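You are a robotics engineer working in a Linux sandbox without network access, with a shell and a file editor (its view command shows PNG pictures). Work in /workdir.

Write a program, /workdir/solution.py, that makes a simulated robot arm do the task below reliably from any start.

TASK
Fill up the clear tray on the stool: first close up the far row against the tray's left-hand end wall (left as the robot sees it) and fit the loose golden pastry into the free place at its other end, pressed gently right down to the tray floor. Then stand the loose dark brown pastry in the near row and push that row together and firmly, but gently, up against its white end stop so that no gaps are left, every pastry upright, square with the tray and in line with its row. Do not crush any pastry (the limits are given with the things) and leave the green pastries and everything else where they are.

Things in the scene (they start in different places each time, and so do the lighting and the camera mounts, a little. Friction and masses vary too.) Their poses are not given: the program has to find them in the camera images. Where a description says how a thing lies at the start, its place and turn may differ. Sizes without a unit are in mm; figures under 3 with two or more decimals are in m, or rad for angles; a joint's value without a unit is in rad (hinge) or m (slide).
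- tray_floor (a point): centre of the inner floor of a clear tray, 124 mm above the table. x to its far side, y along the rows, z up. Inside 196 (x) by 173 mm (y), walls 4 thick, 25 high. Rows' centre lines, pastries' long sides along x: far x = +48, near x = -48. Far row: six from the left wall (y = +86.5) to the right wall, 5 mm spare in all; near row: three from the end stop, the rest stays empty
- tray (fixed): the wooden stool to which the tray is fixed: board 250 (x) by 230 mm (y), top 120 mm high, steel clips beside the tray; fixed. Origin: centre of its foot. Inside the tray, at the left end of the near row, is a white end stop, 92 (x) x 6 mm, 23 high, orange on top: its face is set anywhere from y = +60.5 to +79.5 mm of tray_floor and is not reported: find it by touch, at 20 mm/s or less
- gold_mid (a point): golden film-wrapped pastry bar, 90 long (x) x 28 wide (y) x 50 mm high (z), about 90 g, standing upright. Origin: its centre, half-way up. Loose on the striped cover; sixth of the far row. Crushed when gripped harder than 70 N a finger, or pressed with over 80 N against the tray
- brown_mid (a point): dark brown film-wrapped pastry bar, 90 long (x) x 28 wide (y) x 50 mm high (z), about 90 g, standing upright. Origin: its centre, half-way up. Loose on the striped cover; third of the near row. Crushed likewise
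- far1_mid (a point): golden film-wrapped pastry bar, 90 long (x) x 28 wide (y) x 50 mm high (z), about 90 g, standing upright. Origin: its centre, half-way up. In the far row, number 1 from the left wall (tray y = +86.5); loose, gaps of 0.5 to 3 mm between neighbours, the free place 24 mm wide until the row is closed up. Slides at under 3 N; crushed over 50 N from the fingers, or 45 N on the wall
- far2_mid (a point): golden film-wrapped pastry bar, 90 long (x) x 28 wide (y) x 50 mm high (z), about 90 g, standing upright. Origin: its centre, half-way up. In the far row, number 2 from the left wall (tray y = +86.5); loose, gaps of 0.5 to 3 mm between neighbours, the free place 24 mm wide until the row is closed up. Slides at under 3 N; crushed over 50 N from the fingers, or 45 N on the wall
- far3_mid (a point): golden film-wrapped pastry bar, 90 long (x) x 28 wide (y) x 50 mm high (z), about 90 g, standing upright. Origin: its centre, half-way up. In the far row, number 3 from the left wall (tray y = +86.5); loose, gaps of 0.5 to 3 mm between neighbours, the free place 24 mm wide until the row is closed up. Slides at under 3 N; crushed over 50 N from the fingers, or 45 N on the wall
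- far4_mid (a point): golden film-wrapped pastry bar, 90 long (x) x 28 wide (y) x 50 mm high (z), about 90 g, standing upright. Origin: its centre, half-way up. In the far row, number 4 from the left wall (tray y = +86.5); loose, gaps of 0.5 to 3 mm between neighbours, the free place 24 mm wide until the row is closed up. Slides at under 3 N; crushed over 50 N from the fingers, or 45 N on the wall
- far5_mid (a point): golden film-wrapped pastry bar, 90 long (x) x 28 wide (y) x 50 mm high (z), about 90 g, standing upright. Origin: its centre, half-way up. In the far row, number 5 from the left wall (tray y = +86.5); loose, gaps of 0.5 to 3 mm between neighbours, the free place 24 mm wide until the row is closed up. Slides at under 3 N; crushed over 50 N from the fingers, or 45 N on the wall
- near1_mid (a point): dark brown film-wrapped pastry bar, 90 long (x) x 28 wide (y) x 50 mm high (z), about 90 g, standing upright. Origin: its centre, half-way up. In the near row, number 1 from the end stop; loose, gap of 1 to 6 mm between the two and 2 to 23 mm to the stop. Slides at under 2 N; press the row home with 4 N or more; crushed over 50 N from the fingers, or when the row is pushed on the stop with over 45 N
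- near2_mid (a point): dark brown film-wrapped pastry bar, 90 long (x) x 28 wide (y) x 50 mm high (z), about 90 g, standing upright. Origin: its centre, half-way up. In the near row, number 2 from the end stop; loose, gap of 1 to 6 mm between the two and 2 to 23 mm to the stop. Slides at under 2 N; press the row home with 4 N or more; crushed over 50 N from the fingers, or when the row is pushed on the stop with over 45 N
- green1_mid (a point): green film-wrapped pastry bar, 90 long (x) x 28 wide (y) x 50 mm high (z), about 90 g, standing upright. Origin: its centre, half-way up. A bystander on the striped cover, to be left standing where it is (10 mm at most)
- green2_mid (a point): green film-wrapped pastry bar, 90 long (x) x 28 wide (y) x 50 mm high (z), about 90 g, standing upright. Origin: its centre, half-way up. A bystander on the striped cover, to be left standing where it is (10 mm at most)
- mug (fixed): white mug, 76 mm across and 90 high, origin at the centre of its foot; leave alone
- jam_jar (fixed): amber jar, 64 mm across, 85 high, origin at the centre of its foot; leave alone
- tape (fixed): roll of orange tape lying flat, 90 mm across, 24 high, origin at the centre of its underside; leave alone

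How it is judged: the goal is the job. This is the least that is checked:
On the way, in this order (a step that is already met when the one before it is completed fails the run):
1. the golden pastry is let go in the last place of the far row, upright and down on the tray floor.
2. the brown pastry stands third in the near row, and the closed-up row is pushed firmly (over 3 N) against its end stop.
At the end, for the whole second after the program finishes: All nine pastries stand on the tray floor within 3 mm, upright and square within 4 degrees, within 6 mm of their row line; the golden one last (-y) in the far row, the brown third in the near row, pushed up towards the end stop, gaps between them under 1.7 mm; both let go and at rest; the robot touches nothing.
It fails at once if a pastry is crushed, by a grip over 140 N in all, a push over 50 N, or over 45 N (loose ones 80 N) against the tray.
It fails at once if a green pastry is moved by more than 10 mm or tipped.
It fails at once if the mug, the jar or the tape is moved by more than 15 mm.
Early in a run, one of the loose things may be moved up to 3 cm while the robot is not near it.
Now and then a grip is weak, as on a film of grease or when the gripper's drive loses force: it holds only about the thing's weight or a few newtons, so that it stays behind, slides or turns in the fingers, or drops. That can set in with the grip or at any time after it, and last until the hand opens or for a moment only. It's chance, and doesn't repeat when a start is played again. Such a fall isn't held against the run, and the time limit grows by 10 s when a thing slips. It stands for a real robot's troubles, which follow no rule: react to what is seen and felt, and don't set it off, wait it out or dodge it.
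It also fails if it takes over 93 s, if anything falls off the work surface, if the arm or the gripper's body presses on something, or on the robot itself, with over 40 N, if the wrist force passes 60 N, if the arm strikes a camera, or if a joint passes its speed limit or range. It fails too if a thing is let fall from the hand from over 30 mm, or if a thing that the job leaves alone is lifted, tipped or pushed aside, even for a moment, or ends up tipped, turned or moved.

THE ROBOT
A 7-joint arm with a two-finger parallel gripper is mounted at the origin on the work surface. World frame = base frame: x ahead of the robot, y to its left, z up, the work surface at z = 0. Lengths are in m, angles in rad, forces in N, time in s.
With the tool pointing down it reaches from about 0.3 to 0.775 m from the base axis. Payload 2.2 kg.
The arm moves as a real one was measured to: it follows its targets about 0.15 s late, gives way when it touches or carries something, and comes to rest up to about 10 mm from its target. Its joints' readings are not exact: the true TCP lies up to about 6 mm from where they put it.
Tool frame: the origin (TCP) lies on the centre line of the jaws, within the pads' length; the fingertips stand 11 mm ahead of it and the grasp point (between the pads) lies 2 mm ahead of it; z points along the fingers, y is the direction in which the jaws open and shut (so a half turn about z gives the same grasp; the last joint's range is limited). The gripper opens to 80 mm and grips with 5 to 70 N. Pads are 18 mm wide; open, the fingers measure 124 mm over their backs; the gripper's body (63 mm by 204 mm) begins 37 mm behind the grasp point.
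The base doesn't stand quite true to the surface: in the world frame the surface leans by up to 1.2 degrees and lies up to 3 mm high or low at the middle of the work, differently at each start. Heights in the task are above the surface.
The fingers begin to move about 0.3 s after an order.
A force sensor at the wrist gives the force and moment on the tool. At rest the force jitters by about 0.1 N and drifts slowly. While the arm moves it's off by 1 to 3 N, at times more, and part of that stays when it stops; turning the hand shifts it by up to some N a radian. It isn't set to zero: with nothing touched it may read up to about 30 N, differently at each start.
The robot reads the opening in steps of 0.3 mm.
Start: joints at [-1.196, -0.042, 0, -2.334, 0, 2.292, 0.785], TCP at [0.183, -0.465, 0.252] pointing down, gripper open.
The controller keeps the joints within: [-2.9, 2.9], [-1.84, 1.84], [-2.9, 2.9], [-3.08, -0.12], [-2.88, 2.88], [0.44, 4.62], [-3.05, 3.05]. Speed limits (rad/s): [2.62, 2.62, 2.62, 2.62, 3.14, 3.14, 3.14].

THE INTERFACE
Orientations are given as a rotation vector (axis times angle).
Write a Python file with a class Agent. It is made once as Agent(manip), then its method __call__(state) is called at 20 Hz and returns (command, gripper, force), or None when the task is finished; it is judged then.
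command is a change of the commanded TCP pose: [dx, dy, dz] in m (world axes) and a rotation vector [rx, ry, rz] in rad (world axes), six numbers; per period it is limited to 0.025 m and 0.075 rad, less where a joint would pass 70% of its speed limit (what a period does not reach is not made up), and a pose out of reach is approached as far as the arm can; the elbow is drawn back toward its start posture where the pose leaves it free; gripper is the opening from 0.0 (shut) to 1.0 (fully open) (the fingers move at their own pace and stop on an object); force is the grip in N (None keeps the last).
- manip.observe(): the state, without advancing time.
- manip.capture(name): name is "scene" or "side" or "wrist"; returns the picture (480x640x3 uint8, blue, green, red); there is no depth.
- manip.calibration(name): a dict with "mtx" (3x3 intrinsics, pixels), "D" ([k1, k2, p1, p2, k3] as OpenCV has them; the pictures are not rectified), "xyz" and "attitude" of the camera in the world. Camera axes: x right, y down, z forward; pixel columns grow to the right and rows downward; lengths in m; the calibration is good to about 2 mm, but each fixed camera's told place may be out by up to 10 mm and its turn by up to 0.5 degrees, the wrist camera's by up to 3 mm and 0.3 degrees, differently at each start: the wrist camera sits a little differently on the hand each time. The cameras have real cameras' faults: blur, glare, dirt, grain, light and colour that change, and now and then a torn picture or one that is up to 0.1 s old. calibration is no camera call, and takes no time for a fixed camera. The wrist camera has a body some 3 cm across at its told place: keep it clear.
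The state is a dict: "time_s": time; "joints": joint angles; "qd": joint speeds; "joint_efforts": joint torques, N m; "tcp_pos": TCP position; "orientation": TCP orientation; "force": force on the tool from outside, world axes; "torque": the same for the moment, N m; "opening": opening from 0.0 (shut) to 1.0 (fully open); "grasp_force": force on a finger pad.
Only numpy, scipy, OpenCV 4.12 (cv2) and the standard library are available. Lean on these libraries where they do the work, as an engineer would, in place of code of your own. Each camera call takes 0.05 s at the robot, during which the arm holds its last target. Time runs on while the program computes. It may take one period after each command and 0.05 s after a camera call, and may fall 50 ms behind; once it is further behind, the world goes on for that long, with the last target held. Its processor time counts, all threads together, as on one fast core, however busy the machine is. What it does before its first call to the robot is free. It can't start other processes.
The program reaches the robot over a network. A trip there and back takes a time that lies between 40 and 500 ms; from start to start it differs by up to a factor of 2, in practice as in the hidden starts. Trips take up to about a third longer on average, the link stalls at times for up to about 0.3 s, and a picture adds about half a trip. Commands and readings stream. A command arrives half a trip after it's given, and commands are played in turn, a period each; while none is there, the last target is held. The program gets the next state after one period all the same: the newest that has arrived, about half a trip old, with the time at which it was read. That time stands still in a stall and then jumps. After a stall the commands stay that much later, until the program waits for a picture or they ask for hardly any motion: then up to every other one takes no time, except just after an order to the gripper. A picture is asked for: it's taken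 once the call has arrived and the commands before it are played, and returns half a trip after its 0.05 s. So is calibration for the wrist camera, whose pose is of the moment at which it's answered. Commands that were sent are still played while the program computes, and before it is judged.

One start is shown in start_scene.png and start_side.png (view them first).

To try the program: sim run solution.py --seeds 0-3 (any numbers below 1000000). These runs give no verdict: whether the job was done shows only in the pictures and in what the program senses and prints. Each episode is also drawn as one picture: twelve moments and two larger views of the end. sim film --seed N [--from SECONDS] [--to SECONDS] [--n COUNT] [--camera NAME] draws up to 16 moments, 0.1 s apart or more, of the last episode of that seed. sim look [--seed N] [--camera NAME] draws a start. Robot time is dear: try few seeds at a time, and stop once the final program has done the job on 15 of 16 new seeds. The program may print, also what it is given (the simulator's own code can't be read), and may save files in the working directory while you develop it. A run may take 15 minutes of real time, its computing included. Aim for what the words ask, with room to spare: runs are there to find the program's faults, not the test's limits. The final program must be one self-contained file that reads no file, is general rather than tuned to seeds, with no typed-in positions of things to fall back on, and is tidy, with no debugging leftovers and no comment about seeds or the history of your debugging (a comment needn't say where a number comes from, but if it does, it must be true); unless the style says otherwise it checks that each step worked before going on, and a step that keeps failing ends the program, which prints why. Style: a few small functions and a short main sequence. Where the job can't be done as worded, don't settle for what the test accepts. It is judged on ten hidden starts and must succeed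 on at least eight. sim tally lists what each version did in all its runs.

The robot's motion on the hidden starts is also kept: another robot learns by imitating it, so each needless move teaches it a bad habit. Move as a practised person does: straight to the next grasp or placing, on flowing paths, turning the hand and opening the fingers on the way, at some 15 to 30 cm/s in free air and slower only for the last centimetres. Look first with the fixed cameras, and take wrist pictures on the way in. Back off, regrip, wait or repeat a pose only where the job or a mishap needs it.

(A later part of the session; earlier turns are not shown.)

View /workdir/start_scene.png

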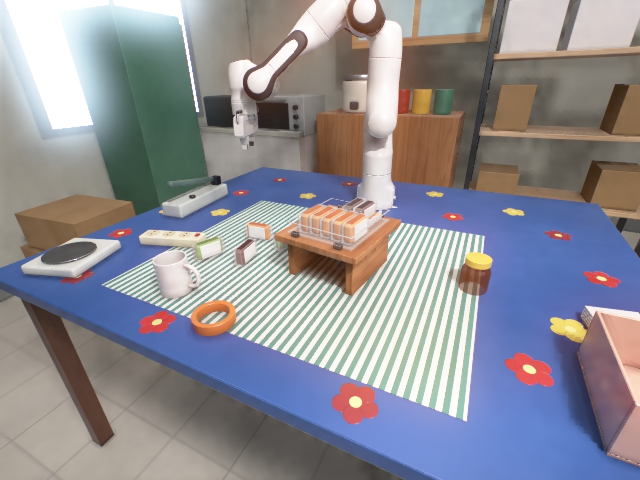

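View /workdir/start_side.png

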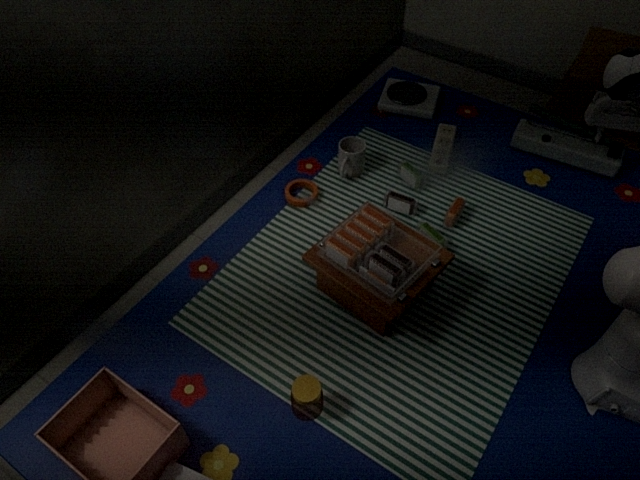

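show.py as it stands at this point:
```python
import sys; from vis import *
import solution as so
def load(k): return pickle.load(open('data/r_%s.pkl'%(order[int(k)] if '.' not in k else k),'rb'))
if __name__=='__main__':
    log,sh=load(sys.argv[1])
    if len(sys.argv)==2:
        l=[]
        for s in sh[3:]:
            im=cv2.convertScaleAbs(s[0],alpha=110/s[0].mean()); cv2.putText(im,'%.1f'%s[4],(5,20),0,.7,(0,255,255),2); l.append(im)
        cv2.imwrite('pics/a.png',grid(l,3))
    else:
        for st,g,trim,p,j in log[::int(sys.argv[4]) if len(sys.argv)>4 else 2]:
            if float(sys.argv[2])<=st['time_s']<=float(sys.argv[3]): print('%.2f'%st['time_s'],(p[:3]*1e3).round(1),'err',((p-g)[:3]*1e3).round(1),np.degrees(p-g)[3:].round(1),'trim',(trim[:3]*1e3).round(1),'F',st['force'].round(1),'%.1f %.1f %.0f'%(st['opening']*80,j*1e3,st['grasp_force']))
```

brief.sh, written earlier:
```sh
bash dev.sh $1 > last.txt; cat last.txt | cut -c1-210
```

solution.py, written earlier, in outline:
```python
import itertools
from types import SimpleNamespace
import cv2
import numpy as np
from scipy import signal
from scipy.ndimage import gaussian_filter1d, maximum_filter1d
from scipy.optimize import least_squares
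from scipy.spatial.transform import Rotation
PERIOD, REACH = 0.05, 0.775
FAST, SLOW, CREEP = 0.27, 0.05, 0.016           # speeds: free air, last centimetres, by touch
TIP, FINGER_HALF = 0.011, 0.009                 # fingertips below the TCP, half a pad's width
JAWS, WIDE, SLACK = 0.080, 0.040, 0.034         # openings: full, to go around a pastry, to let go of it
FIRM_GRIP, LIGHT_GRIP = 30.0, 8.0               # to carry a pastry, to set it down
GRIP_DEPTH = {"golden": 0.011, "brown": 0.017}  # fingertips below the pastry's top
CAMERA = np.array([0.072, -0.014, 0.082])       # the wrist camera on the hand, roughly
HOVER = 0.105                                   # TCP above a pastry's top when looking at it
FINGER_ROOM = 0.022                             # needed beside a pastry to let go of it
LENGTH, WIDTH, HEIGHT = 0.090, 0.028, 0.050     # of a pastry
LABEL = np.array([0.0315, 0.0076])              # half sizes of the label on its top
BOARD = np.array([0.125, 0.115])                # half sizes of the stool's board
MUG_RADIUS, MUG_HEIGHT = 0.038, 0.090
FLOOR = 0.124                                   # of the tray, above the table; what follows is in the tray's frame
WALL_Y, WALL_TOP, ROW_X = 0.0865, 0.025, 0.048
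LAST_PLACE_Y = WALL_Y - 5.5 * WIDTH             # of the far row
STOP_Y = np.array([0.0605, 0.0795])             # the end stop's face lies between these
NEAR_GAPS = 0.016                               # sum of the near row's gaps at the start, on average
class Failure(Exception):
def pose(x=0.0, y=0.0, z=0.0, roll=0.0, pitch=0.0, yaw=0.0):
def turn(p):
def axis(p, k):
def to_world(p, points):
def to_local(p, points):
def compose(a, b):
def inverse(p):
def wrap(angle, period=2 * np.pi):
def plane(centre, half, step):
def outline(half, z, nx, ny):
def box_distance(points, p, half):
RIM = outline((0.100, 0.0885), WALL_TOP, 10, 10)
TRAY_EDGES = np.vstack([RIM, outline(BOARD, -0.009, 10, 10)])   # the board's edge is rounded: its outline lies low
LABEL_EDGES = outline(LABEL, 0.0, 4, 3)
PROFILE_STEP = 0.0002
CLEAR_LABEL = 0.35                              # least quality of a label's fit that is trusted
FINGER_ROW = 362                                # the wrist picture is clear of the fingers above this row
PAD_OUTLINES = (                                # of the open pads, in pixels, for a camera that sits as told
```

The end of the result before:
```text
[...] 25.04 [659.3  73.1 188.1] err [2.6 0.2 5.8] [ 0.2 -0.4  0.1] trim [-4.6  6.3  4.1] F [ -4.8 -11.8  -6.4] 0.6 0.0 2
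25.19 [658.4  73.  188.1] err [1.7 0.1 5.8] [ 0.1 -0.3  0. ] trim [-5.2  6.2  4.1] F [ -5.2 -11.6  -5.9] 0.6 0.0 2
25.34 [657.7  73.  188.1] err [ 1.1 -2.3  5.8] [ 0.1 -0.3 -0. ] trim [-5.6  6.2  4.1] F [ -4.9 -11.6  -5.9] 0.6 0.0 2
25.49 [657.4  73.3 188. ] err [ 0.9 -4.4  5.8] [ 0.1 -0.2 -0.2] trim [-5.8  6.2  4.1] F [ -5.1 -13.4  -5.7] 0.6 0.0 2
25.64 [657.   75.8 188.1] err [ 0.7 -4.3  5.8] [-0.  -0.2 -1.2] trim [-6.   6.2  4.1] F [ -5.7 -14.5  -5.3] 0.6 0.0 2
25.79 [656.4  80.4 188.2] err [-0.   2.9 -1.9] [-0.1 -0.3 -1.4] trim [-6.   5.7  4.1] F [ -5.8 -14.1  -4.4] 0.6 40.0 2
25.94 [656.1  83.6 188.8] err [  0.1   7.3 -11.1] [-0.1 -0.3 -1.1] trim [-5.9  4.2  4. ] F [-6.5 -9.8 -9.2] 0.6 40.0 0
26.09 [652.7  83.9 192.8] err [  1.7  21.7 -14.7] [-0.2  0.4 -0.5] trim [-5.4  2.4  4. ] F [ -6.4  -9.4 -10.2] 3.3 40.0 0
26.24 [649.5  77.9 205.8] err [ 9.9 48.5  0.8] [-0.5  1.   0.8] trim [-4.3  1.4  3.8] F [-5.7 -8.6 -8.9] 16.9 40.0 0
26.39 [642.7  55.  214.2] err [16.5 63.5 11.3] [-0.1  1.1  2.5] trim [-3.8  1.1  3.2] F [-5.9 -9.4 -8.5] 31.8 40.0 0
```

```bash
cd /workdir && cp solution.py v12.py && sim run solution.py --seeds 212-215 | sed 's/peaks (.*limit)/peaks/'
```

```text
seed 212: ran (51.02 s, 1.07 s of it while the program computed)
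  peaks: {'wrist_N': 13.06, 'joint_speed': 0.49}
  printed:
    Seen at most 1.4 degrees askew and 1.4 mm out of line; widest near gap -0.4 mm.
    The tray is filled.
seed 213: ran (42.53 s, 0.72 s of it while the program computed)
  peaks: {'wrist_N': 10.81, 'joint_speed': 0.39}
  printed:
    Stopped: could not lower the pastry into its row.
seed 214: ran (41.06 s, 0.79 s of it while the program computed)
  peaks: {'wrist_N': 10.66, 'joint_speed': 0.43}
  printed:
    Seen at most 1.1 degrees askew and 3.0 mm out of line; widest near gap 0.7 mm.
    The tray is filled.
seed 215: ran (46.29 s, 0.82 s of it while the program computed)
  peaks: {'wrist_N': 11.6, 'joint_speed': 0.39}
  printed:
    Seen at most 0.3 degrees askew and 1.8 mm out of line; widest near gap 0.1 mm.
    The tray is filled.
seed 212 drawn, picture: /workdir/pics/film_108_212.png
seed 213 drawn, picture: /workdir/pics/film_108_213.png
seed 214 drawn, picture: /workdir/pics/film_108_214.png
seed 215 drawn, picture: /workdir/pics/film_108_215.png
4 run
```

View /workdir/pics/film_108_213.png

View /workdir/pics/film_108_212.png

```bash
cd /workdir && sim film --seed 213 --from 28 --to 42 --n 16 --camera wrist; cp pics/$(ls -t pics | head -1) pics/b.png; bash brief.sh 213
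```

View /workdir/pics/b.png

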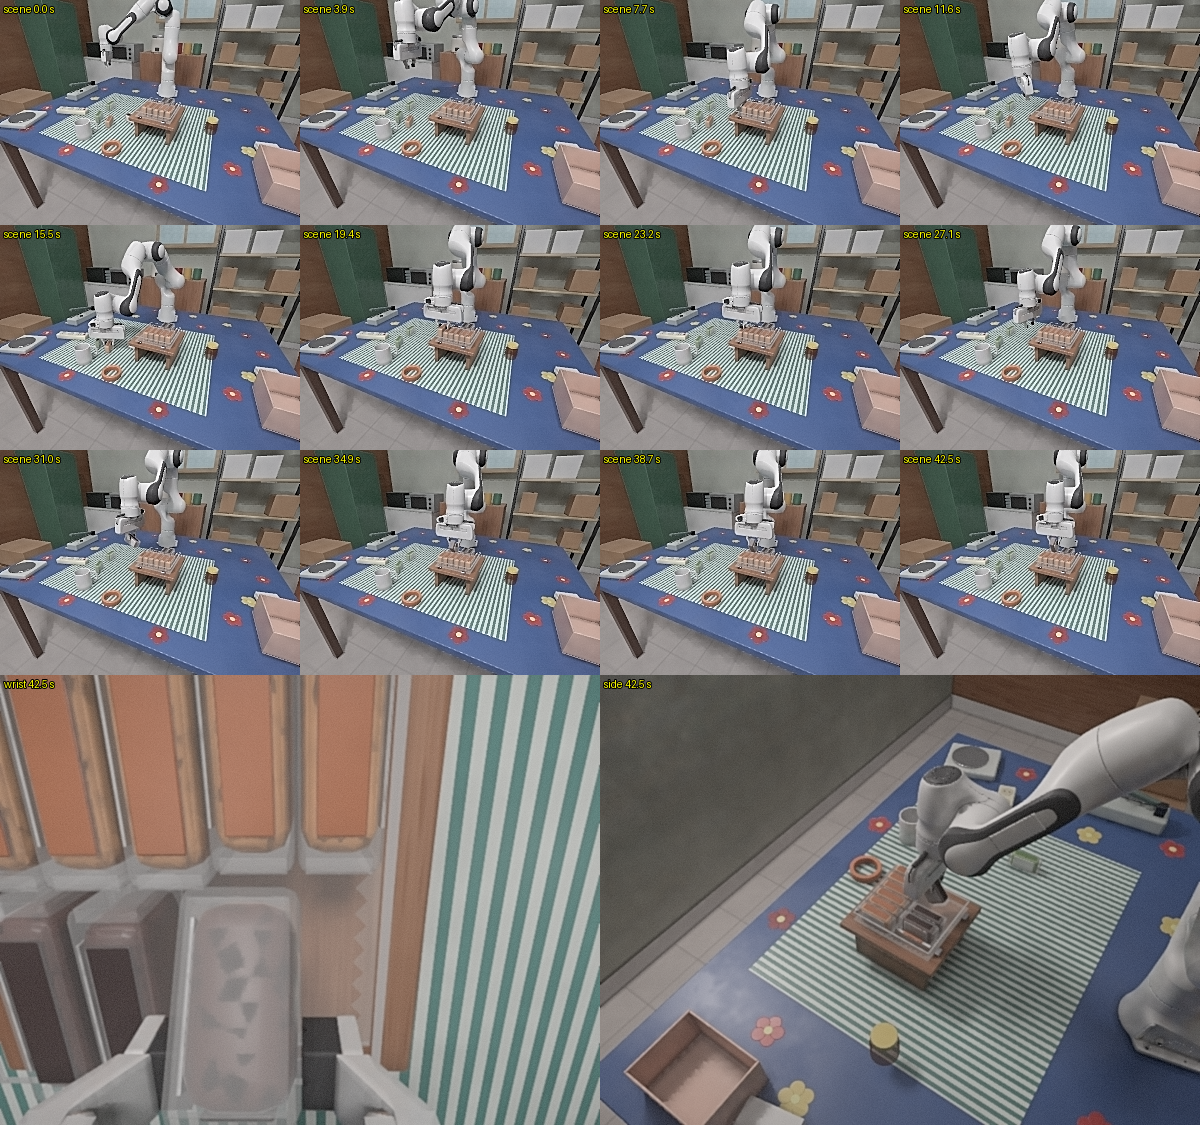

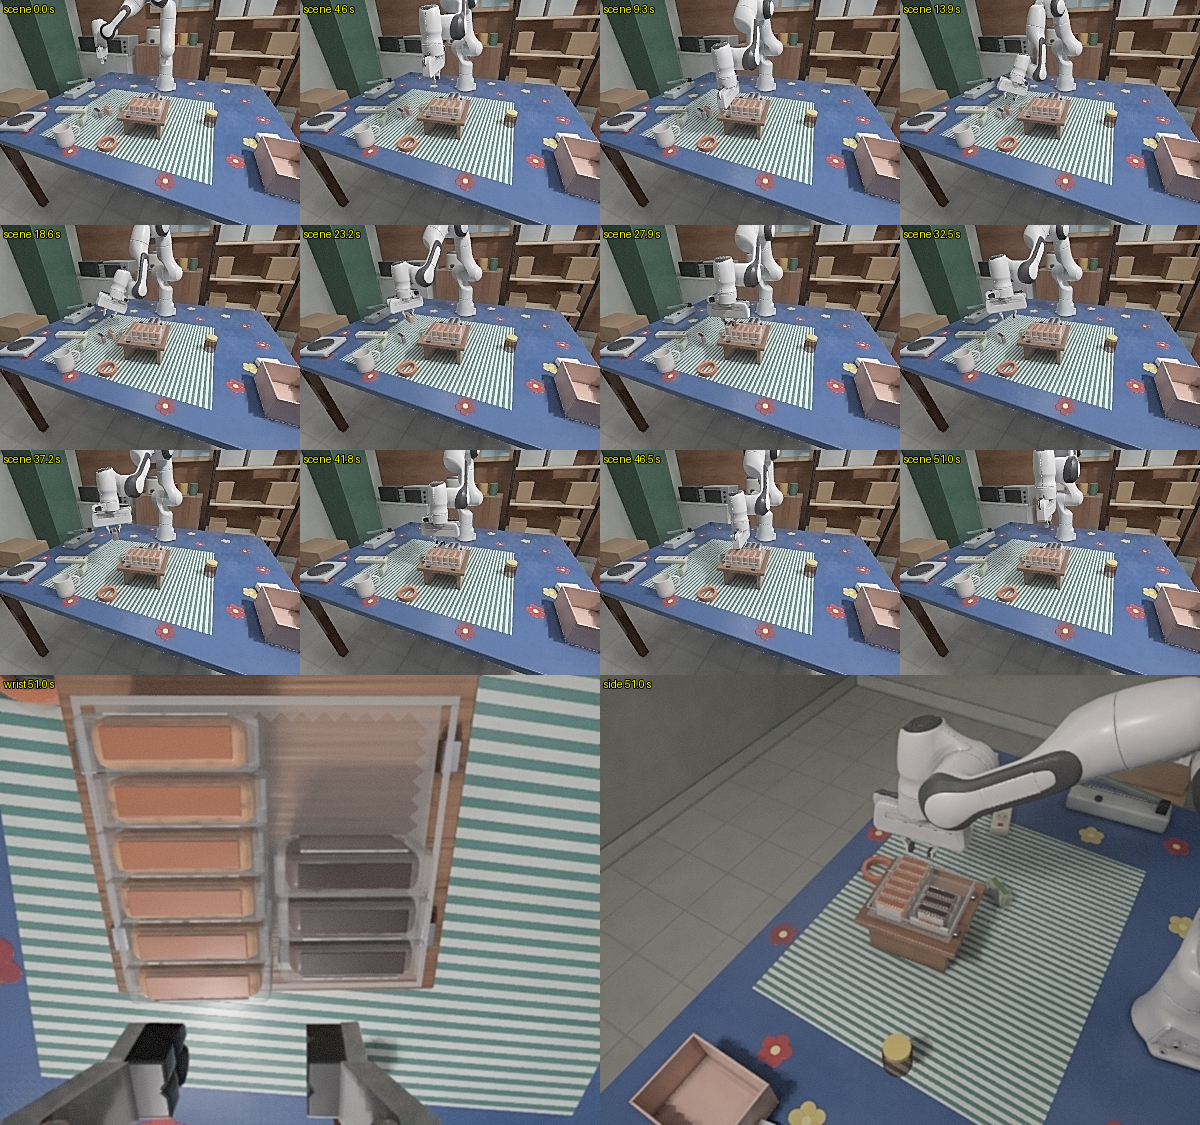

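```text
picture: /workdir/pics/part_10_213.png
seed 213: ran (43.85 s, 0.8 s of it while the program computed)
  peaks: {'wrist_N': 12.21, 'joint_speed': 0.39}
  printed:
    15.25 DIP 7.1176 27.6343
    16.00 The golden pastry slipped.
    32.55 DIP 11.6205 27.6343
    42.49 Stopped: could not lower the pastry into its row.
    42.49 key 1.2436_581
1 run
```

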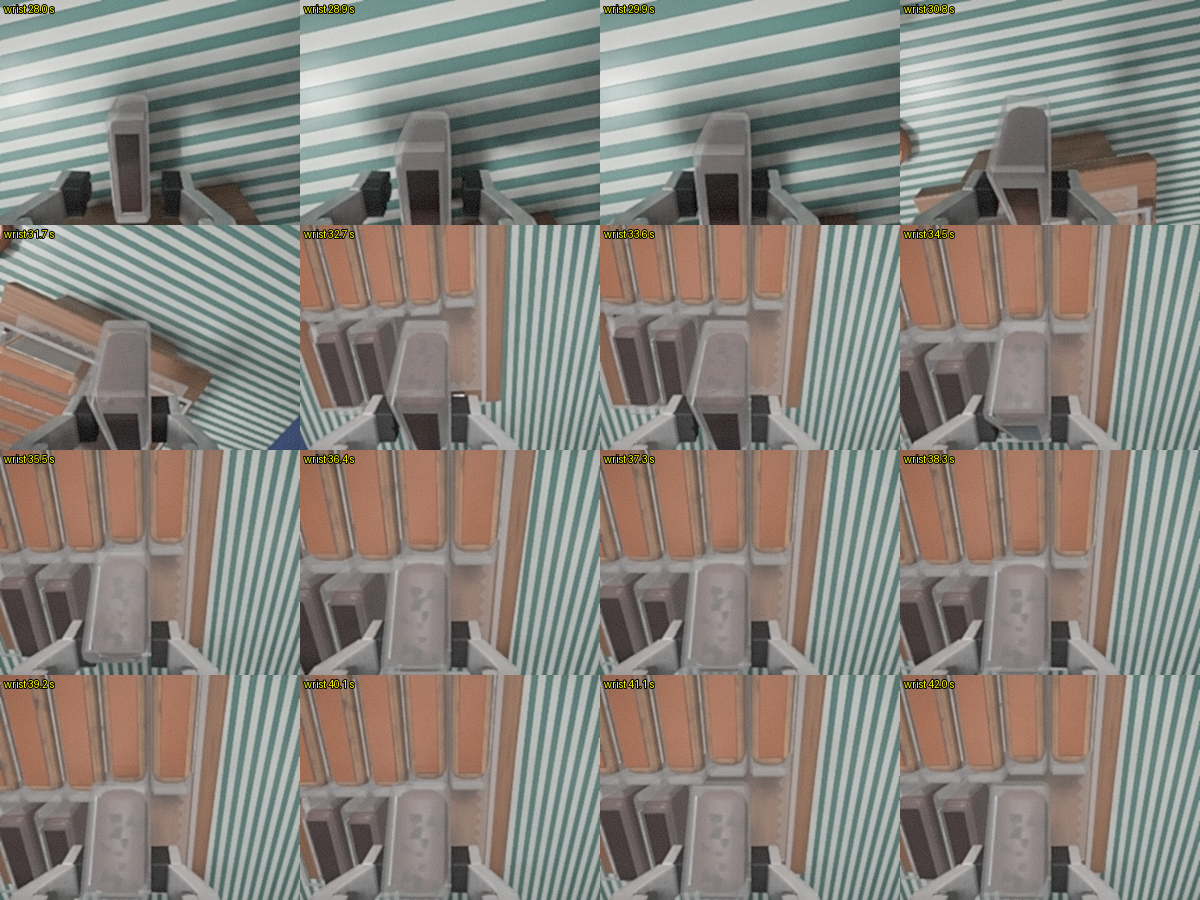

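```bash
cd /workdir && cat > t14.py <<'E'
from t7 import *
np.set_printoptions(precision=1,suppress=True,linewidth=200)
KEYS=[k for k in KEYS if k not in ("1.2152_611","1.2277_697","1.2308_701","1.2343_524","1.2397_628","1.2443_620","1.2459_518")]+["1.2152","1.2277","1.2308","1.2343","1.2397","1.2443","1.2459"]
for key in KEYS:
    log,sh=load(key); V=[View(*s[:3]) for s in sh]; V[3].xyz=V[3].xyz+[.002,.008,0]
    t0=find_stool(V[:2]); tray,q=fit_tray(V[4],t0)
    sc=SimpleNamespace(tray=tray,pastries=[],snags=[],slipped=set(),mug=find_mug(V[3],(0.6,-0.23),(.28,.26)))
    note_pastries(sc,V[3],(.53,-.23),(.25,.27),'golden','brown'); name='golden'; o=[]; first=True
    for k,v in enumerate(V[5:],5):
        hand=sh[k][3]
        if box_distance(hand[:3],tray,BOARD)<0:
            if abs(sh[k][2]-.028)<.003:
                v.opening=.08; p,q=fit_held_label(v,compose(hand,held)); h=compose(inverse(hand),p); o.append('[held %.0f %.0f %.1f q%.2f]'%(h[0]*1e3,h[2]*1e3,np.degrees(h[4]),q))
            if name=='golden': note_place(sc,name); first=True
            name='brown'; continue
        if name not in dict(sc.pastries): continue
        note_pastries(sc,v,dict(sc.pastries)[name],(.11,.11),name)
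        if name not in dict(sc.pastries): continue
        top,q=fit_label(v,standing(tray,dict(sc.pastries)[name])); g=choose_grasp(sc,name,top,hand[5]); held=pose(*to_local(g,top[:3])*[1,0,1])
        if first: o.append('%s x%.0f r%.2f'%(name[0],held[0]*1e3,g[3]))
        first=False
    print(key.ljust(10),*o)
E
python3 t14.py; python3 show.py 1.2436_581; python3 show.py 1.2436_581 32 34.5 2
```

View /workdir/pics/a.png

```text
1.2042     g x0 r-0.00 [held -3 -3 -0.1 q0.60] b x0 r0.00 [held -2 7 -0.6 q0.76]
1.2051     g x0 r-0.00 [held -3 1 0.0 q0.62] b x-0 r0.00 [held -2 9 -0.0 q0.61]
1.2110     g x0 r-0.00 [held 0 -2 -0.6 q0.57] b x-0 r0.52 [held 2 6 -0.4 q0.62]
1.2154_454 g x0 r-0.00 [held -3 2 0.4 q0.73] b x-0 r0.00 [held 1 4 0.7 q0.67]
1.2167     g x0 r-0.00 [held 1 -2 -0.9 q0.64] b x-12 r0.62 [held 1 9 -0.1 q0.67]
1.2170     g x0 r-0.00 [held -1 -2 -0.0 q0.61] b x24 r0.00 [held 25 5 0.3 q0.74]
1.2177_371 g x0 r-0.00 [held -2 2 -0.6 q0.54] b x-0 r0.18 [held -3 8 -0.3 q0.57]
1.2179     g x0 r-0.00 [held -0 -1 -0.5 q0.68] b x-0 r-0.00 [held -1 2 0.3 q0.77]
1.2217     g x0 r0.00 [held -2 0 -0.9 q0.68] b x0 r0.00 [held 1 5 0.1 q0.68]
1.2250     g x0 r-0.00 [held -5 -3 -0.5 q0.66] b x12 r-0.00 [held 11 4 -0.2 q0.77]
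1.2265     g x0 r0.00 [held -2 1 -1.0 q0.66] b x-0 r-0.00 [held 2 7 0.3 q0.75]
1.2298     g x0 r-0.00 [held -1 -6 -0.4 q0.61] b x0 r0.00 [held -2 10 -0.2 q0.62]
1.2299_487 g x24 r-0.00 [held 33 -7 -1.2 q0.18] b x-24 r0.09 [held -2 5 0.0 q0.66]
1.2311     g x0 r-0.00 [held -0 3 -0.0 q0.66] b x-0 r-0.00 [held -2 2 -0.1 q0.75]
1.2421     g x0 r-0.00 [held -2 -2 -0.4 q0.64] b x0 r-0.00 [held 0 6 0.0 q0.57]
1.2436_581 g x0 r0.00 [held 1 2 -0.8 q0.65] b x-12 r-0.00 [held -19 7 -0.0 q0.41]
1.2445     g x0 r-0.00 [held -3 3 -0.0 q0.64] b x0 r-0.00 [held -4 1 0.5 q0.62]
1.2455_453 g x-12 r-0.00 [held -18 -6 0.4 q0.58] b x0 r-0.00 [held -1 6 0.0 q0.63]
1.2461     g x0 r0.00 [held -2 0 -0.0 q0.59] b x-24 r0.18 [held 2 6 -0.9 q0.70]
1.2499     g x0 r0.00 [held -4 -4 0.7 q0.66] b x-0 r-0.00 [held 4 4 0.5 q0.72]
1.2559     g x0 r-0.00 [held -0 -3 -0.4 q0.52] b x-0 r0.00 [held -1 7 -0.1 q0.58]
1.2152     g x0 r0.00 [held -2 1 -0.6 q0.66] b x-12 r0.00 [held -12 8 -0.3 q0.73]
1.2277     g x0 r-0.00 [held -2 -2 0.0 q0.63] b x12 r-0.00 [held 17 15 -1.2 q0.73]
1.2308     g x-0 r-0.00 [held -5 -4 0.5 q0.55] b x0 r-0.00 [held 3 7 -0.6 q0.71]
1.2343     g x0 r-0.00 [held -3 0 -0.2 q0.65] b x-0 r0.00 [held 1 8 -0.1 q0.68]
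1.2397     g x-0 r-0.00 [held -2 -0 0.6 q0.64] b x0 r-0.00 [held -1 4 -0.0 q0.72]
1.2443     g x0 r0.00 [held -1 -0 -0.2 q0.63] b x0 r-0.00 [held 0 8 -0.4 q0.67]
1.2459     g x0 r-0.00 [held -3 -0 -0.8 q0.61] b x0 r-0.00 [held -2 5 -0.4 q0.71]
32.05 [549.3 -44.2 152.2] err [ -0.5   1.4 -55.4] [-0.6 -0.6 -0. ] trim [2.4 0.5 1.3] F [10.6  1.8 -8.7] 27.6 0.0 30
32.15 [549.1 -43.7 174.5] err [ -0.7   1.6 -50.6] [-0.4 -0.4 -0.2] trim [2.4 0.4 1.3] F [ 9.3  3.1 -7.6] 27.6 0.0 30
32.25 [548.8 -43.4 195.1] err [ -0.6   0.2 -44.1] [-0.3 -0.3 -1.5] trim [2.5 0.3 1.3] F [11.5  2.6 -7.3] 27.6 0.0 30
32.35 [549.2 -43.2 213.3] err [  0.6  -4.4 -33.5] [-0.2 -0.3 -5.1] trim [2.5 0.2 1.3] F [ 9.3  3.1 -7.5] 27.6 0.0 30
32.45 [549.9 -43.3 229.1] err [  2.6 -11.8 -19.8] [ -0.2  -0.3 -10.6] trim [2.5 0.  1.3] F [10.4  3.3 -7.1] 27.6 0.0 30
32.55 [550.5 -42.8 241.4] err [  4.7 -19.4  -7.6] [  0.   -0.2 -15.3] trim [ 2.4 -0.   1.3] F [10.9  2.2 -7.1] 27.6 0.0 30
32.65 [550.5 -39.3 248.1] err [  6.1 -24.2  -0.9] [  0.3  -0.1 -17.9] trim [ 2.3 -0.   1.2] F [10.3  2.3 -7.6] 27.6 0.0 10
32.75 [549.7 -32.7 249.8] err [  6.8 -25.8   0.8] [  0.3  -0.  -19.2] trim [2.1 0.  1.1] F [10.4  2.8 -7.7] 27.6 0.0 30
32.85 [547.3 -24.5 248.3] err [  5.8 -25.9  -0.7] [  0.1   0.1 -19.8] trim [2.1 0.  1.1] F [ 9.3  2.9 -7.7] 27.6 0.0 30
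32.95 [545.8 -16.4 246.9] err [  5.8 -26.   -2.1] [  0.1   0.1 -20. ] trim [2.  0.  1.2] F [ 9.9  2.3 -8. ] 27.6 0.0 30
33.05 [544.7  -8.4 246.3] err [  6.1 -26.2  -2.7] [  0.1   0.1 -20.2] trim [1.9 0.  1.4] F [ 9.7  2.1 -8.2] 27.6 0.0 30
33.15 [543.4  -0.2 246.5] err [  6.3 -26.1  -2.5] [  0.1   0.1 -20.2] trim [1.8 0.  1.5] F [ 9.6  2.1 -8.4] 27.6 0.0 30
33.25 [542.    8.1 246.9] err [  6.3 -26.1  -2.1] [  0.2   0.  -20.2] trim [ 1.7 -0.   1.7] F [ 8.9  1.3 -8.5] 27.6 0.0 30
33.35 [540.4  16.3 247.3] err [  6.2 -26.1  -1.7] [  0.2   0.  -20.2] trim [ 1.6 -0.   1.8] F [ 7.9  2.1 -7.7] 27.6 0.0 30
33.45 [538.8  24.5 247.5] err [  6.1 -26.2  -1.5] [  0.2  -0.  -20.2] trim [ 1.5 -0.1  1.9] F [ 9.5  0.8 -8.1] 27.6 0.0 30
33.55 [537.3  32.6 247.5] err [  6.1 -26.2  -1.5] [  0.1  -0.  -20.2] trim [ 1.4 -0.1  2. ] F [ 9.7  1.3 -8.7] 27.6 0.0 30
33.65 [535.9  40.8 247.6] err [  6.1 -26.2  -1.4] [  0.1  -0.  -20.2] trim [ 1.4 -0.1  2. ] F [ 9.5  1.4 -7.8] 27.6 0.0 30
33.75 [534.4  49.  247.6] err [  6.  -26.   -0.6] [  0.1  -0.  -20. ] trim [ 1.3 -0.1  2.1] F [ 9.2 -0.4 -7.5] 27.6 0.0 30
33.85 [533.   57.2 247.7] err [  5.7 -23.9   2.6] [  0.1  -0.1 -18.4] trim [ 1.2 -0.1  2.2] F [ 9.8 -0.3 -7.3] 27.6 0.0 30
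33.95 [531.6  65.4 247.7] err [  4.8 -18.8   6.6] [  0.1  -0.1 -14.5] trim [ 1.1 -0.1  2.3] F [ 9.6  0.  -8. ] 27.6 0.0 30
34.05 [530.3  73.1 246.7] err [  3.6 -11.8   8. ] [ 0.1 -0.2 -9.2] trim [ 1.  -0.1  2.4] F [ 9.8 -0.3 -7.2] 27.6 0.0 30
34.15 [528.1  79.3 243.9] err [ 1.4 -5.7  5.5] [-0.  -0.3 -4.7] trim [ 0.9 -0.1  2.7] F [ 9.6  0.1 -7.7] 27.6 0.0 30
34.25 [526.2  82.9 239.6] err [-0.5 -2.1  1.2] [-0.2 -0.3 -2. ] trim [ 1.  -0.1  3.2] F [ 8.7 -0.5 -8.3] 27.6 0.0 30
34.35 [525.5  84.4 236.6] err [-1.1 -0.5 -1.8] [-0.3 -0.1 -0.7] trim [1.2 0.1 3.6] F [ 9.8  0.  -8. ] 27.6 0.0 30
34.45 [525.4  84.6 236. ] err [-1.2 -0.3 -2.4] [-0.3 -0.1 -0. ] trim [1.4 0.1 4.1] F [ 9.7 -0.5 -7.9] 27.6 0.0 30
```

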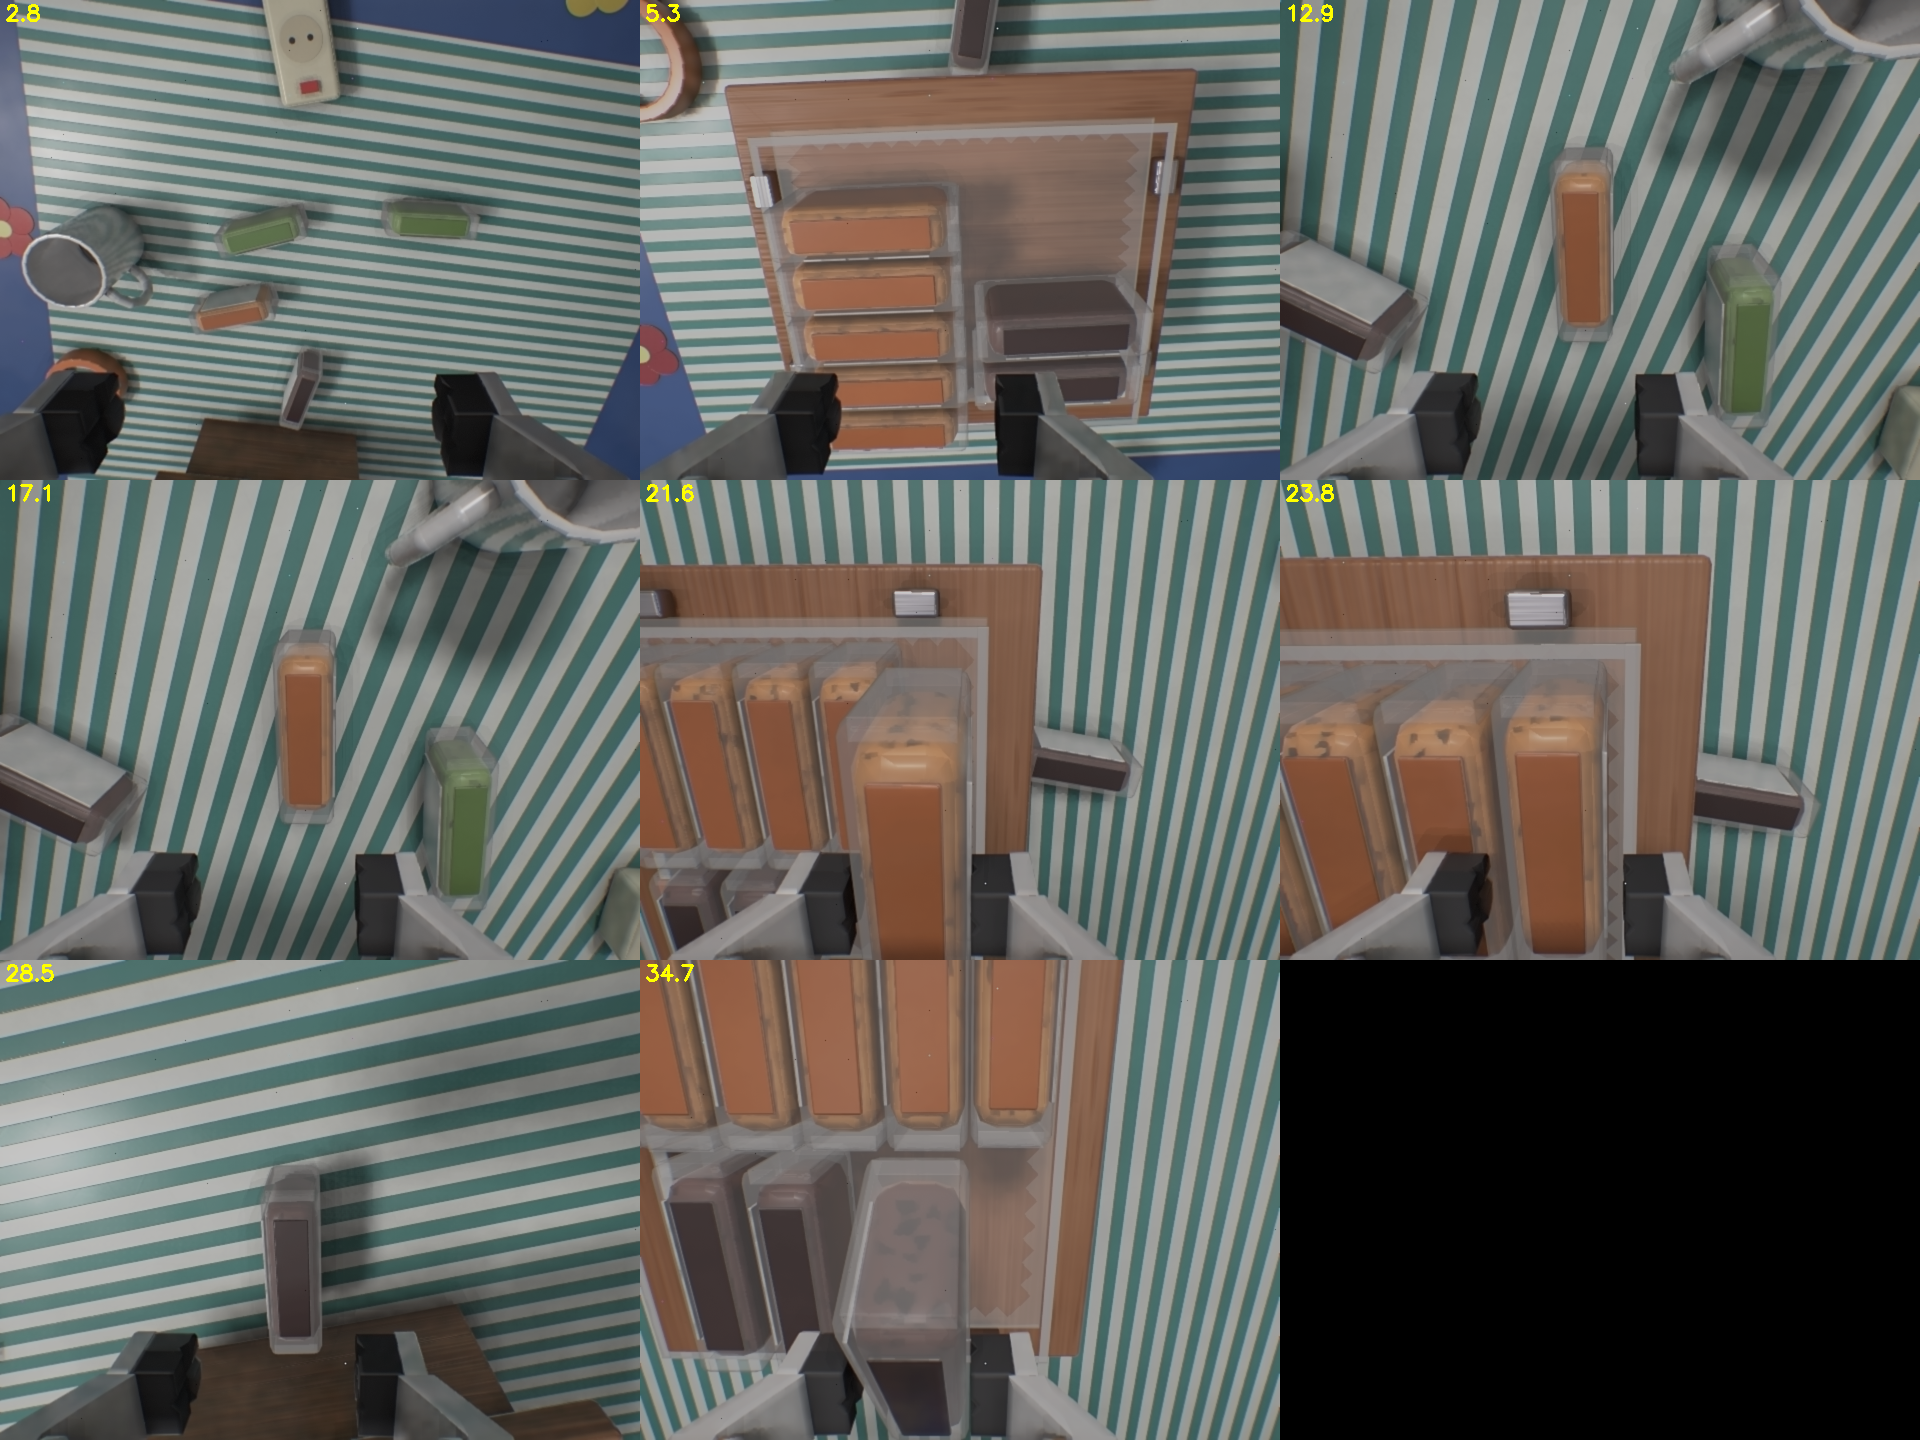

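```bash
cd /workdir && python3 show.py 1.2436_581 31.2 32.1 1; python3 - <<'E'
from show import *; from solution import *
log,sh=load('1.2436_581'); V=[View(*s[:3]) for s in sh]; tray,q=fit_tray(V[4],find_stool(V[:2])); print(tray)
sc=SimpleNamespace(tray=tray,pastries=[],snags=[],slipped=set(),mug=None)
note_pastries(sc,V[-2],sh[-2][3],(.11,.11),'brown'); top=dict(sc.pastries)['brown']; print(top)
print(to_local(tray,to_world(top,outline((.045,.014),0,1,1).reshape(-1,3))).round(4))
for l in log:
    if 31.3<l[0]['time_s']<32.3: print(round(l[0]['time_s'],2),l[0]['torque'].round(3))
E
sim film --seed 213 --from 31.4 --to 32.9 --n 12 --camera wrist; cp pics/$(ls -t pics | head -1) pics/b.png
```

View /workdir/pics/b.png

```text
31.20 [550.  -45.6  46.3] err [  0.2  -0.1 -11.2] [0.  0.1 0.3] trim [2.8 1.  1.3] F [10.3  3.1 -6. ] 27.6 0.0 30
31.25 [550.  -45.7  46.4] err [  0.3  -0.1 -18.2] [0.  0.1 0.4] trim [2.8 1.  1.3] F [10.5  3.1 -6.1] 27.6 0.0 30
31.30 [550.1 -45.7  46.4] err [  0.3  -0.1 -26.4] [0.  0.  0.4] trim [2.8 1.  1.3] F [10.3  3.1 -7.2] 27.6 0.0 30
31.35 [550.3 -45.6  46.7] err [  0.6  -0.1 -34.9] [0.1 0.  0.5] trim [2.7 1.  1.3] F [10.1  3.1 -8.7] 27.6 0.0 30
31.40 [550.8 -45.6  48.3] err [  1.   -0.1 -42.3] [ 0.1 -0.   0.6] trim [2.7 1.  1.3] F [11.   2.9 -9.5] 27.6 0.0 30
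31.45 [551.  -45.4  51.8] err [  1.2   0.1 -47.8] [ 0.  -0.1  0.6] trim [2.6 1.  1.3] F [ 10.4   4.1 -10. ] 27.6 0.0 30
31.50 [551.2 -45.3  57.5] err [  1.4   0.3 -51. ] [-0.1 -0.3  0.6] trim [2.6 1.  1.3] F [11.   3.  -9.9] 27.6 0.0 30
31.55 [551.5 -45.   65.3] err [  1.7   0.6 -52.3] [-0.3 -0.4  0.5] trim [2.5 1.  1.3] F [10.5  2.1 -9. ] 27.6 0.0 30
31.60 [551.7 -44.7  74.5] err [  1.9   0.8 -52.1] [-0.4 -0.5  0.3] trim [2.4 1.  1.3] F [10.7  2.2 -7.5] 27.6 0.0 30
31.65 [551.7 -44.5  84.4] err [  2.    1.1 -51.2] [-0.5 -0.5  0.2] trim [2.4 0.9 1.3] F [11.2  3.1 -7.4] 27.6 0.0 30
31.70 [551.6 -44.2  94.3] err [  1.8   1.4 -50.3] [-0.5 -0.5  0.1] trim [2.3 0.9 1.3] F [10.3  2.9 -7.3] 27.6 0.0 30
31.75 [551.1 -43.9 103.8] err [  1.3   1.6 -49.8] [-0.6 -0.5  0.1] trim [2.3 0.8 1.3] F [ 12.7   2.3 -13.5] 27.6 0.0 30
31.80 [550.3 -43.8 111.6] err [  0.5   1.8 -51. ] [-0.7 -0.6  0. ] trim [2.3 0.8 1.3] F [ 11.7   2.5 -14.3] 27.6 0.0 30
31.85 [549.4 -43.7 118.4] err [ -0.4   1.9 -53.2] [-0.8 -0.6 -0. ] trim [2.3 0.7 1.3] F [ 11.1   2.8 -15.2] 27.6 0.0 30
31.90 [548.8 -43.7 125. ] err [ -0.9   1.8 -55.6] [-0.9 -0.7  0. ] trim [2.3 0.7 1.3] F [ 11.3   1.2 -14.7] 27.6 0.0 30
31.95 [548.7 -44.1 132.3] err [ -1.1   1.5 -57.3] [-0.9 -0.7  0. ] trim [2.3 0.6 1.3] F [ 10.5   1.9 -10. ] 27.6 0.0 30
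32.00 [549.1 -44.2 141.6] err [ -0.7   1.3 -57. ] [-0.8 -0.7 -0. ] trim [2.4 0.6 1.3] F [10.7  1.9 -8.8] 27.6 0.0 30
32.05 [549.3 -44.2 152.2] err [ -0.5   1.4 -55.4] [-0.6 -0.6 -0. ] trim [2.4 0.5 1.3] F [10.6  1.8 -8.7] 27.6 0.0 30
32.10 [549.3 -43.9 163.4] err [ -0.5   1.6 -53.1] [-0.5 -0.5 -0. ] trim [2.4 0.5 1.3] F [10.3  2.4 -8.1] 27.6 0.0 30
[ 0.57  0.12  0.13  0.   -0.01 -0.02]
[ 0.55 -0.03  0.05 -0.   -0.    1.38]
[[ 0.01 -0.11 -0.08]
 [-0.02 -0.11 -0.08]
 [-0.02 -0.11 -0.08]
 [-0.03 -0.19 -0.08]
 [-0.03 -0.2  -0.08]
 [-0.01 -0.2  -0.08]
 [-0.01 -0.2  -0.08]
 [ 0.01 -0.12 -0.08]]
31.35 [-0.01  0.06  0.01]
31.4 [-0.04 -0.04  0.01]
31.45 [-0.02  0.01  0.01]
31.5 [-0.02 -0.01  0.02]
31.55 [-0.01 -0.03  0.02]
31.6 [-0.   -0.03  0.02]
31.65 [-0.02 -0.04  0.02]
31.7 [-0.   -0.04  0.02]
31.75 [-0.56 -0.4  -0.07]
31.8 [-0.43 -0.32 -0.04]
31.85 [-0.58 -0.21 -0.01]
31.9 [-0.69 -0.14  0.01]
31.95 [-0.29 -0.01  0.04]
32.0 [-0.36 -0.06  0.03]
32.05 [ 0.01 -0.04  0.01]
32.1 [-0.03 -0.03  0.02]
32.15 [ 0.04 -0.02  0.02]
32.2 [-0.04 -0.    0.02]
32.25 [0.01 0.01 0.02]
picture: /workdir/pics/part_11_213.png
```

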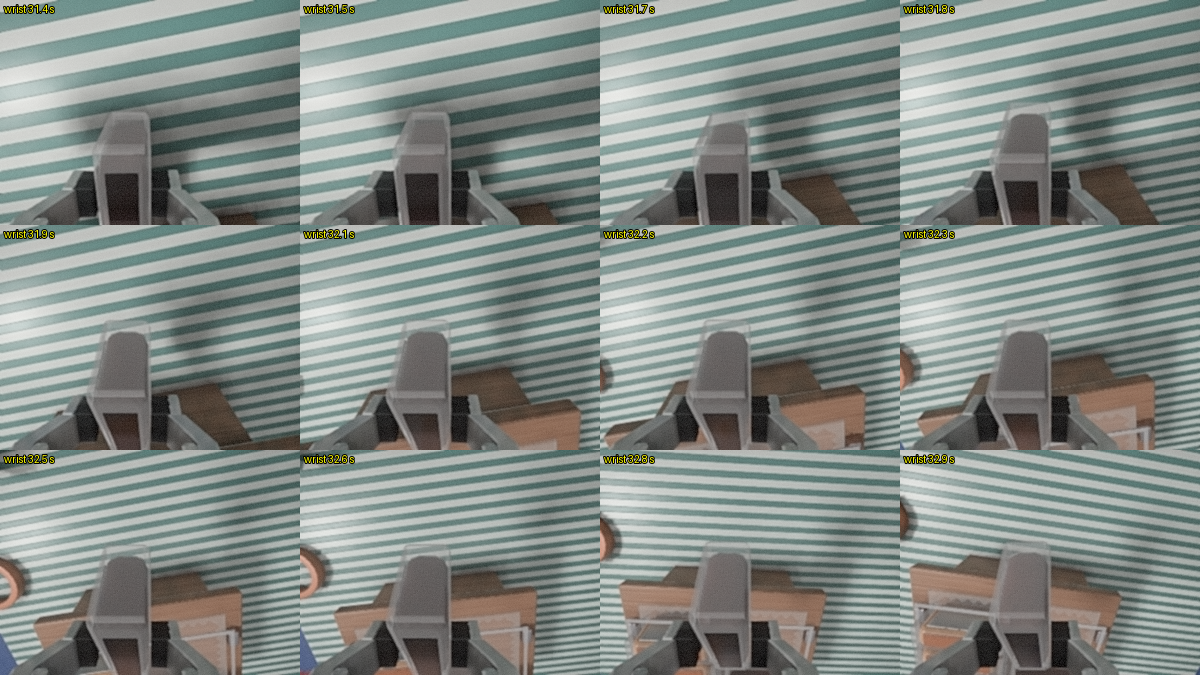

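```bash
cd /workdir && cat > t15.py <<'E'
from t7 import *
np.set_printoptions(precision=2,suppress=True,linewidth=200)
KEYS=[k for k in KEYS if k not in ("1.2152_611","1.2277_697","1.2308_701","1.2343_524","1.2397_628","1.2443_620","1.2459_518")]+["1.2152","1.2277","1.2308","1.2343","1.2397","1.2443","1.2459"]
for key in KEYS:
    log,sh=load(key); V=[View(*s[:3]) for s in sh]
    tray,q=fit_tray(V[4],find_stool(V[:2])); sc=SimpleNamespace(tray=tray,mug=None)
    for k,v in enumerate(V[5:],5):
        hand=sh[k][3]
        if box_distance(hand[:3],tray,BOARD)>0 or abs(sh[k][2]-.028)>.003: continue
        f=[x for x in find_pastries(V[k-1],sh[k-1][3],(.11,.11),sc,()) if x[0]!='green']
        n,g=min(f,key=lambda x:np.linalg.norm((x[1]-sh[k-1][3])[:2])); top=fit_label(V[k-1],standing(tray,g))[0]
        at=next(l for l in log if l[0]['time_s']>sh[k-1][4] and l[0]['grasp_force']>20); held=pose(*to_local(at[3],top[:3])*[1,0,1])
        v.opening=.08; t=time.time()
        F=[fit_held_label(v,compose(compose(hand,pose(pitch=a)),held)) for a in (0,-.2,.2,-.4,.4,-.6,.6)]
        h=compose(inverse(hand),F[0][0])
        print(key.ljust(10),n[0],(held[[0,2]]*1e3).round(),((h-held)[[0,2]]*1e3).round(),np.array([q for _,q in F]),'%.0f'%((time.time()-t)*1e3))
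E
python3 t15.py
```

```text
1.2042     g [0. 0.] [-3. -3.] [0.61 0.59 0.58 0.39 0.54 0.32 0.52] 101
1.2042     b [0. 4.] [-2.  2.] [0.76 0.76 0.73 0.62 0.49 0.37 0.41] 96
1.2051     g [1. 4.] [-4. -2.] [0.61 0.62 0.61 0.43 0.57 0.33 0.53] 96
1.2051     b [-0.  6.] [-2.  3.] [0.62 0.62 0.61 0.49 0.42 0.3  0.32] 94
1.2110     g [ 0. -1.] [-0. -1.] [0.57 0.48 0.54 0.41 0.5  0.28 0.49] 94
1.2110     b [0. 4.] [1. 1.] [0.62 0.6  0.53 0.37 0.49 0.24 0.48] 91
1.2154_454 g [0. 1.] [-3.  1.] [0.73 0.71 0.73 0.5  0.69 0.38 0.61] 85
1.2154_454 b [-0.  6.] [ 1. -2.] [0.68 0.66 0.64 0.44 0.62 0.36 0.55] 92
1.2167     g [ 0. -1.] [ 1. -1.] [0.64 0.55 0.59 0.36 0.55 0.34 0.49] 85
1.2167     b [0. 6.] [1. 3.] [0.67 0.66 0.66 0.43 0.59 0.33 0.51] 83
1.2170     g [ 0. -1.] [-1. -1.] [0.61 0.61 0.6  0.42 0.57 0.34 0.51] 85
1.2170     b [24.  5.] [ 1. -0.] [0.73 0.55 0.61 0.49 0.46 0.43 0.48] 91
1.2177_371 g [ 0. -0.] [-2.  2.] [0.54 0.53 0.56 0.35 0.51 0.26 0.41] 85
1.2177_371 b [-2.  6.] [-1.  2.] [0.56 0.55 0.56 0.43 0.42 0.24 0.35] 84
1.2179     g [ 1. -1.] [-2. -1.] [0.68 0.68 0.69 0.46 0.62 0.3  0.57] 85
1.2179     b [0. 2.] [-1. -1.] [0.76 0.76 0.76 0.48 0.7  0.35 0.65] 83
1.2217     g [-0. -2.] [-2.  2.] [0.68 0.66 0.64 0.45 0.58 0.35 0.54] 86
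1.2217     b [-1.  5.] [1. 0.] [0.68 0.69 0.68 0.46 0.62 0.32 0.58] 83
1.2250     g [-2. -2.] [-4. -1.] [0.66 0.64 0.64 0.43 0.58 0.34 0.52] 86
1.2250     b [12.  5.] [-1. -1.] [0.77 0.63 0.75 0.5  0.63 0.4  0.62] 85
1.2265     g [ 1. -0.] [-3.  2.] [0.66 0.63 0.6  0.44 0.53 0.35 0.48] 85
1.2265     b [-0.  6.] [2. 1.] [0.75 0.74 0.75 0.48 0.68 0.39 0.57] 88
1.2298     g [-0. -0.] [-1. -6.] [0.61 0.48 0.57 0.36 0.61 0.27 0.58] 86
1.2298     b [ 0. 13.] [-2. -2.] [0.61 0.62 0.41 0.12 0.39 0.32 0.4 ] 79
1.2299_487 g [-24.  -1.] [-1. -1.] [0.44 0.61 0.44 0.53 0.43 0.35 0.43] 79
1.2299_487 b [1. 4.] [-3.  0.] [0.65 0.64 0.64 0.4  0.63 0.27 0.55] 83
1.2311     g [-0.  1.] [0. 2.] [0.66 0.65 0.64 0.44 0.61 0.37 0.57] 91
1.2311     b [-0.  5.] [-2. -3.] [0.75 0.74 0.74 0.47 0.72 0.35 0.66] 89
1.2421     g [-0. -0.] [-2. -1.] [0.65 0.64 0.63 0.44 0.59 0.32 0.57] 88
1.2421     b [-0.  4.] [1. 2.] [0.58 0.57 0.59 0.35 0.52 0.29 0.43] 87
1.2436_581 g [0. 1.] [1. 1.] [0.65 0.64 0.62 0.42 0.57 0.34 0.53] 87
1.2436_581 b [-12.   5.] [-8.  1.] [0.41 0.53 0.4  0.63 0.4  0.5  0.26] 78
1.2445     g [-0. -0.] [-3.  3.] [0.64 0.61 0.62 0.37 0.58 0.34 0.56] 87
1.2445     b [0. 4.] [-5. -4.] [0.65 0.54 0.62 0.34 0.58 0.26 0.5 ] 88
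1.2455_453 g [-12.  -1.] [-6. -6.] [0.59 0.58 0.56 0.31 0.5  0.31 0.39] 90
1.2455_453 b [-1.  5.] [-1.  1.] [0.62 0.6  0.6  0.37 0.52 0.26 0.49] 91
1.2461     g [0. 2.] [-2. -1.] [0.59 0.6  0.55 0.37 0.51 0.3  0.48] 94
1.2461     b [0. 6.] [2. 0.] [0.69 0.7  0.64 0.46 0.6  0.32 0.55] 93
1.2499     g [ 0. -2.] [-5. -3.] [0.66 0.61 0.69 0.43 0.66 0.29 0.63] 90
1.2499     b [1. 6.] [ 4. -2.] [0.71 0.7  0.72 0.35 0.69 0.27 0.62] 89
1.2559     g [-0. -1.] [ 0. -2.] [0.51 0.45 0.51 0.36 0.48 0.26 0.47] 92
1.2559     b [-0.  6.] [-1.  2.] [0.58 0.54 0.58 0.38 0.4  0.28 0.39] 89
1.2152     g [0. 1.] [-2.  0.] [0.66 0.65 0.65 0.46 0.58 0.28 0.54] 93
1.2152     b [-12.   6.] [0. 2.] [0.53 0.74 0.52 0.66 0.51 0.43 0.5 ] 85
1.2277     g [0. 0.] [-2. -2.] [0.63 0.62 0.64 0.41 0.61 0.31 0.54] 94
1.2277     b [15. 18.] [ 2. -2.] [0.73 0.74 0.69 0.41 0.63 0.   0.55] 85
1.2308     g [ 0. -1.] [-5. -4.] [0.54 0.44 0.56 0.37 0.51 0.25 0.47] 97
1.2308     b [0. 7.] [3. 1.] [0.71 0.7  0.68 0.43 0.61 0.38 0.52] 94
1.2343     g [ 0. -0.] [-4. -0.] [0.65 0.65 0.62 0.43 0.53 0.28 0.5 ] 94
1.2343     b [-0.  6.] [1. 2.] [0.68 0.69 0.66 0.44 0.62 0.36 0.54] 91
1.2397     g [ 0. -1.] [-3.  1.] [0.64 0.52 0.63 0.41 0.59 0.37 0.53] 92
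1.2397     b [-0.  5.] [-1. -2.] [0.72 0.72 0.69 0.48 0.63 0.32 0.59] 91
1.2443     g [-1. -1.] [0. 1.] [0.62 0.47 0.59 0.39 0.55 0.29 0.51] 91
1.2443     b [0. 7.] [1. 1.] [0.68 0.67 0.65 0.4  0.56 0.25 0.49] 85
1.2459     g [ 0. -1.] [-3.  0.] [0.61 0.48 0.57 0.37 0.52 0.33 0.48] 90
1.2459     b [-0.  4.] [-2.  1.] [0.71 0.69 0.66 0.46 0.59 0.31 0.55] 87
```

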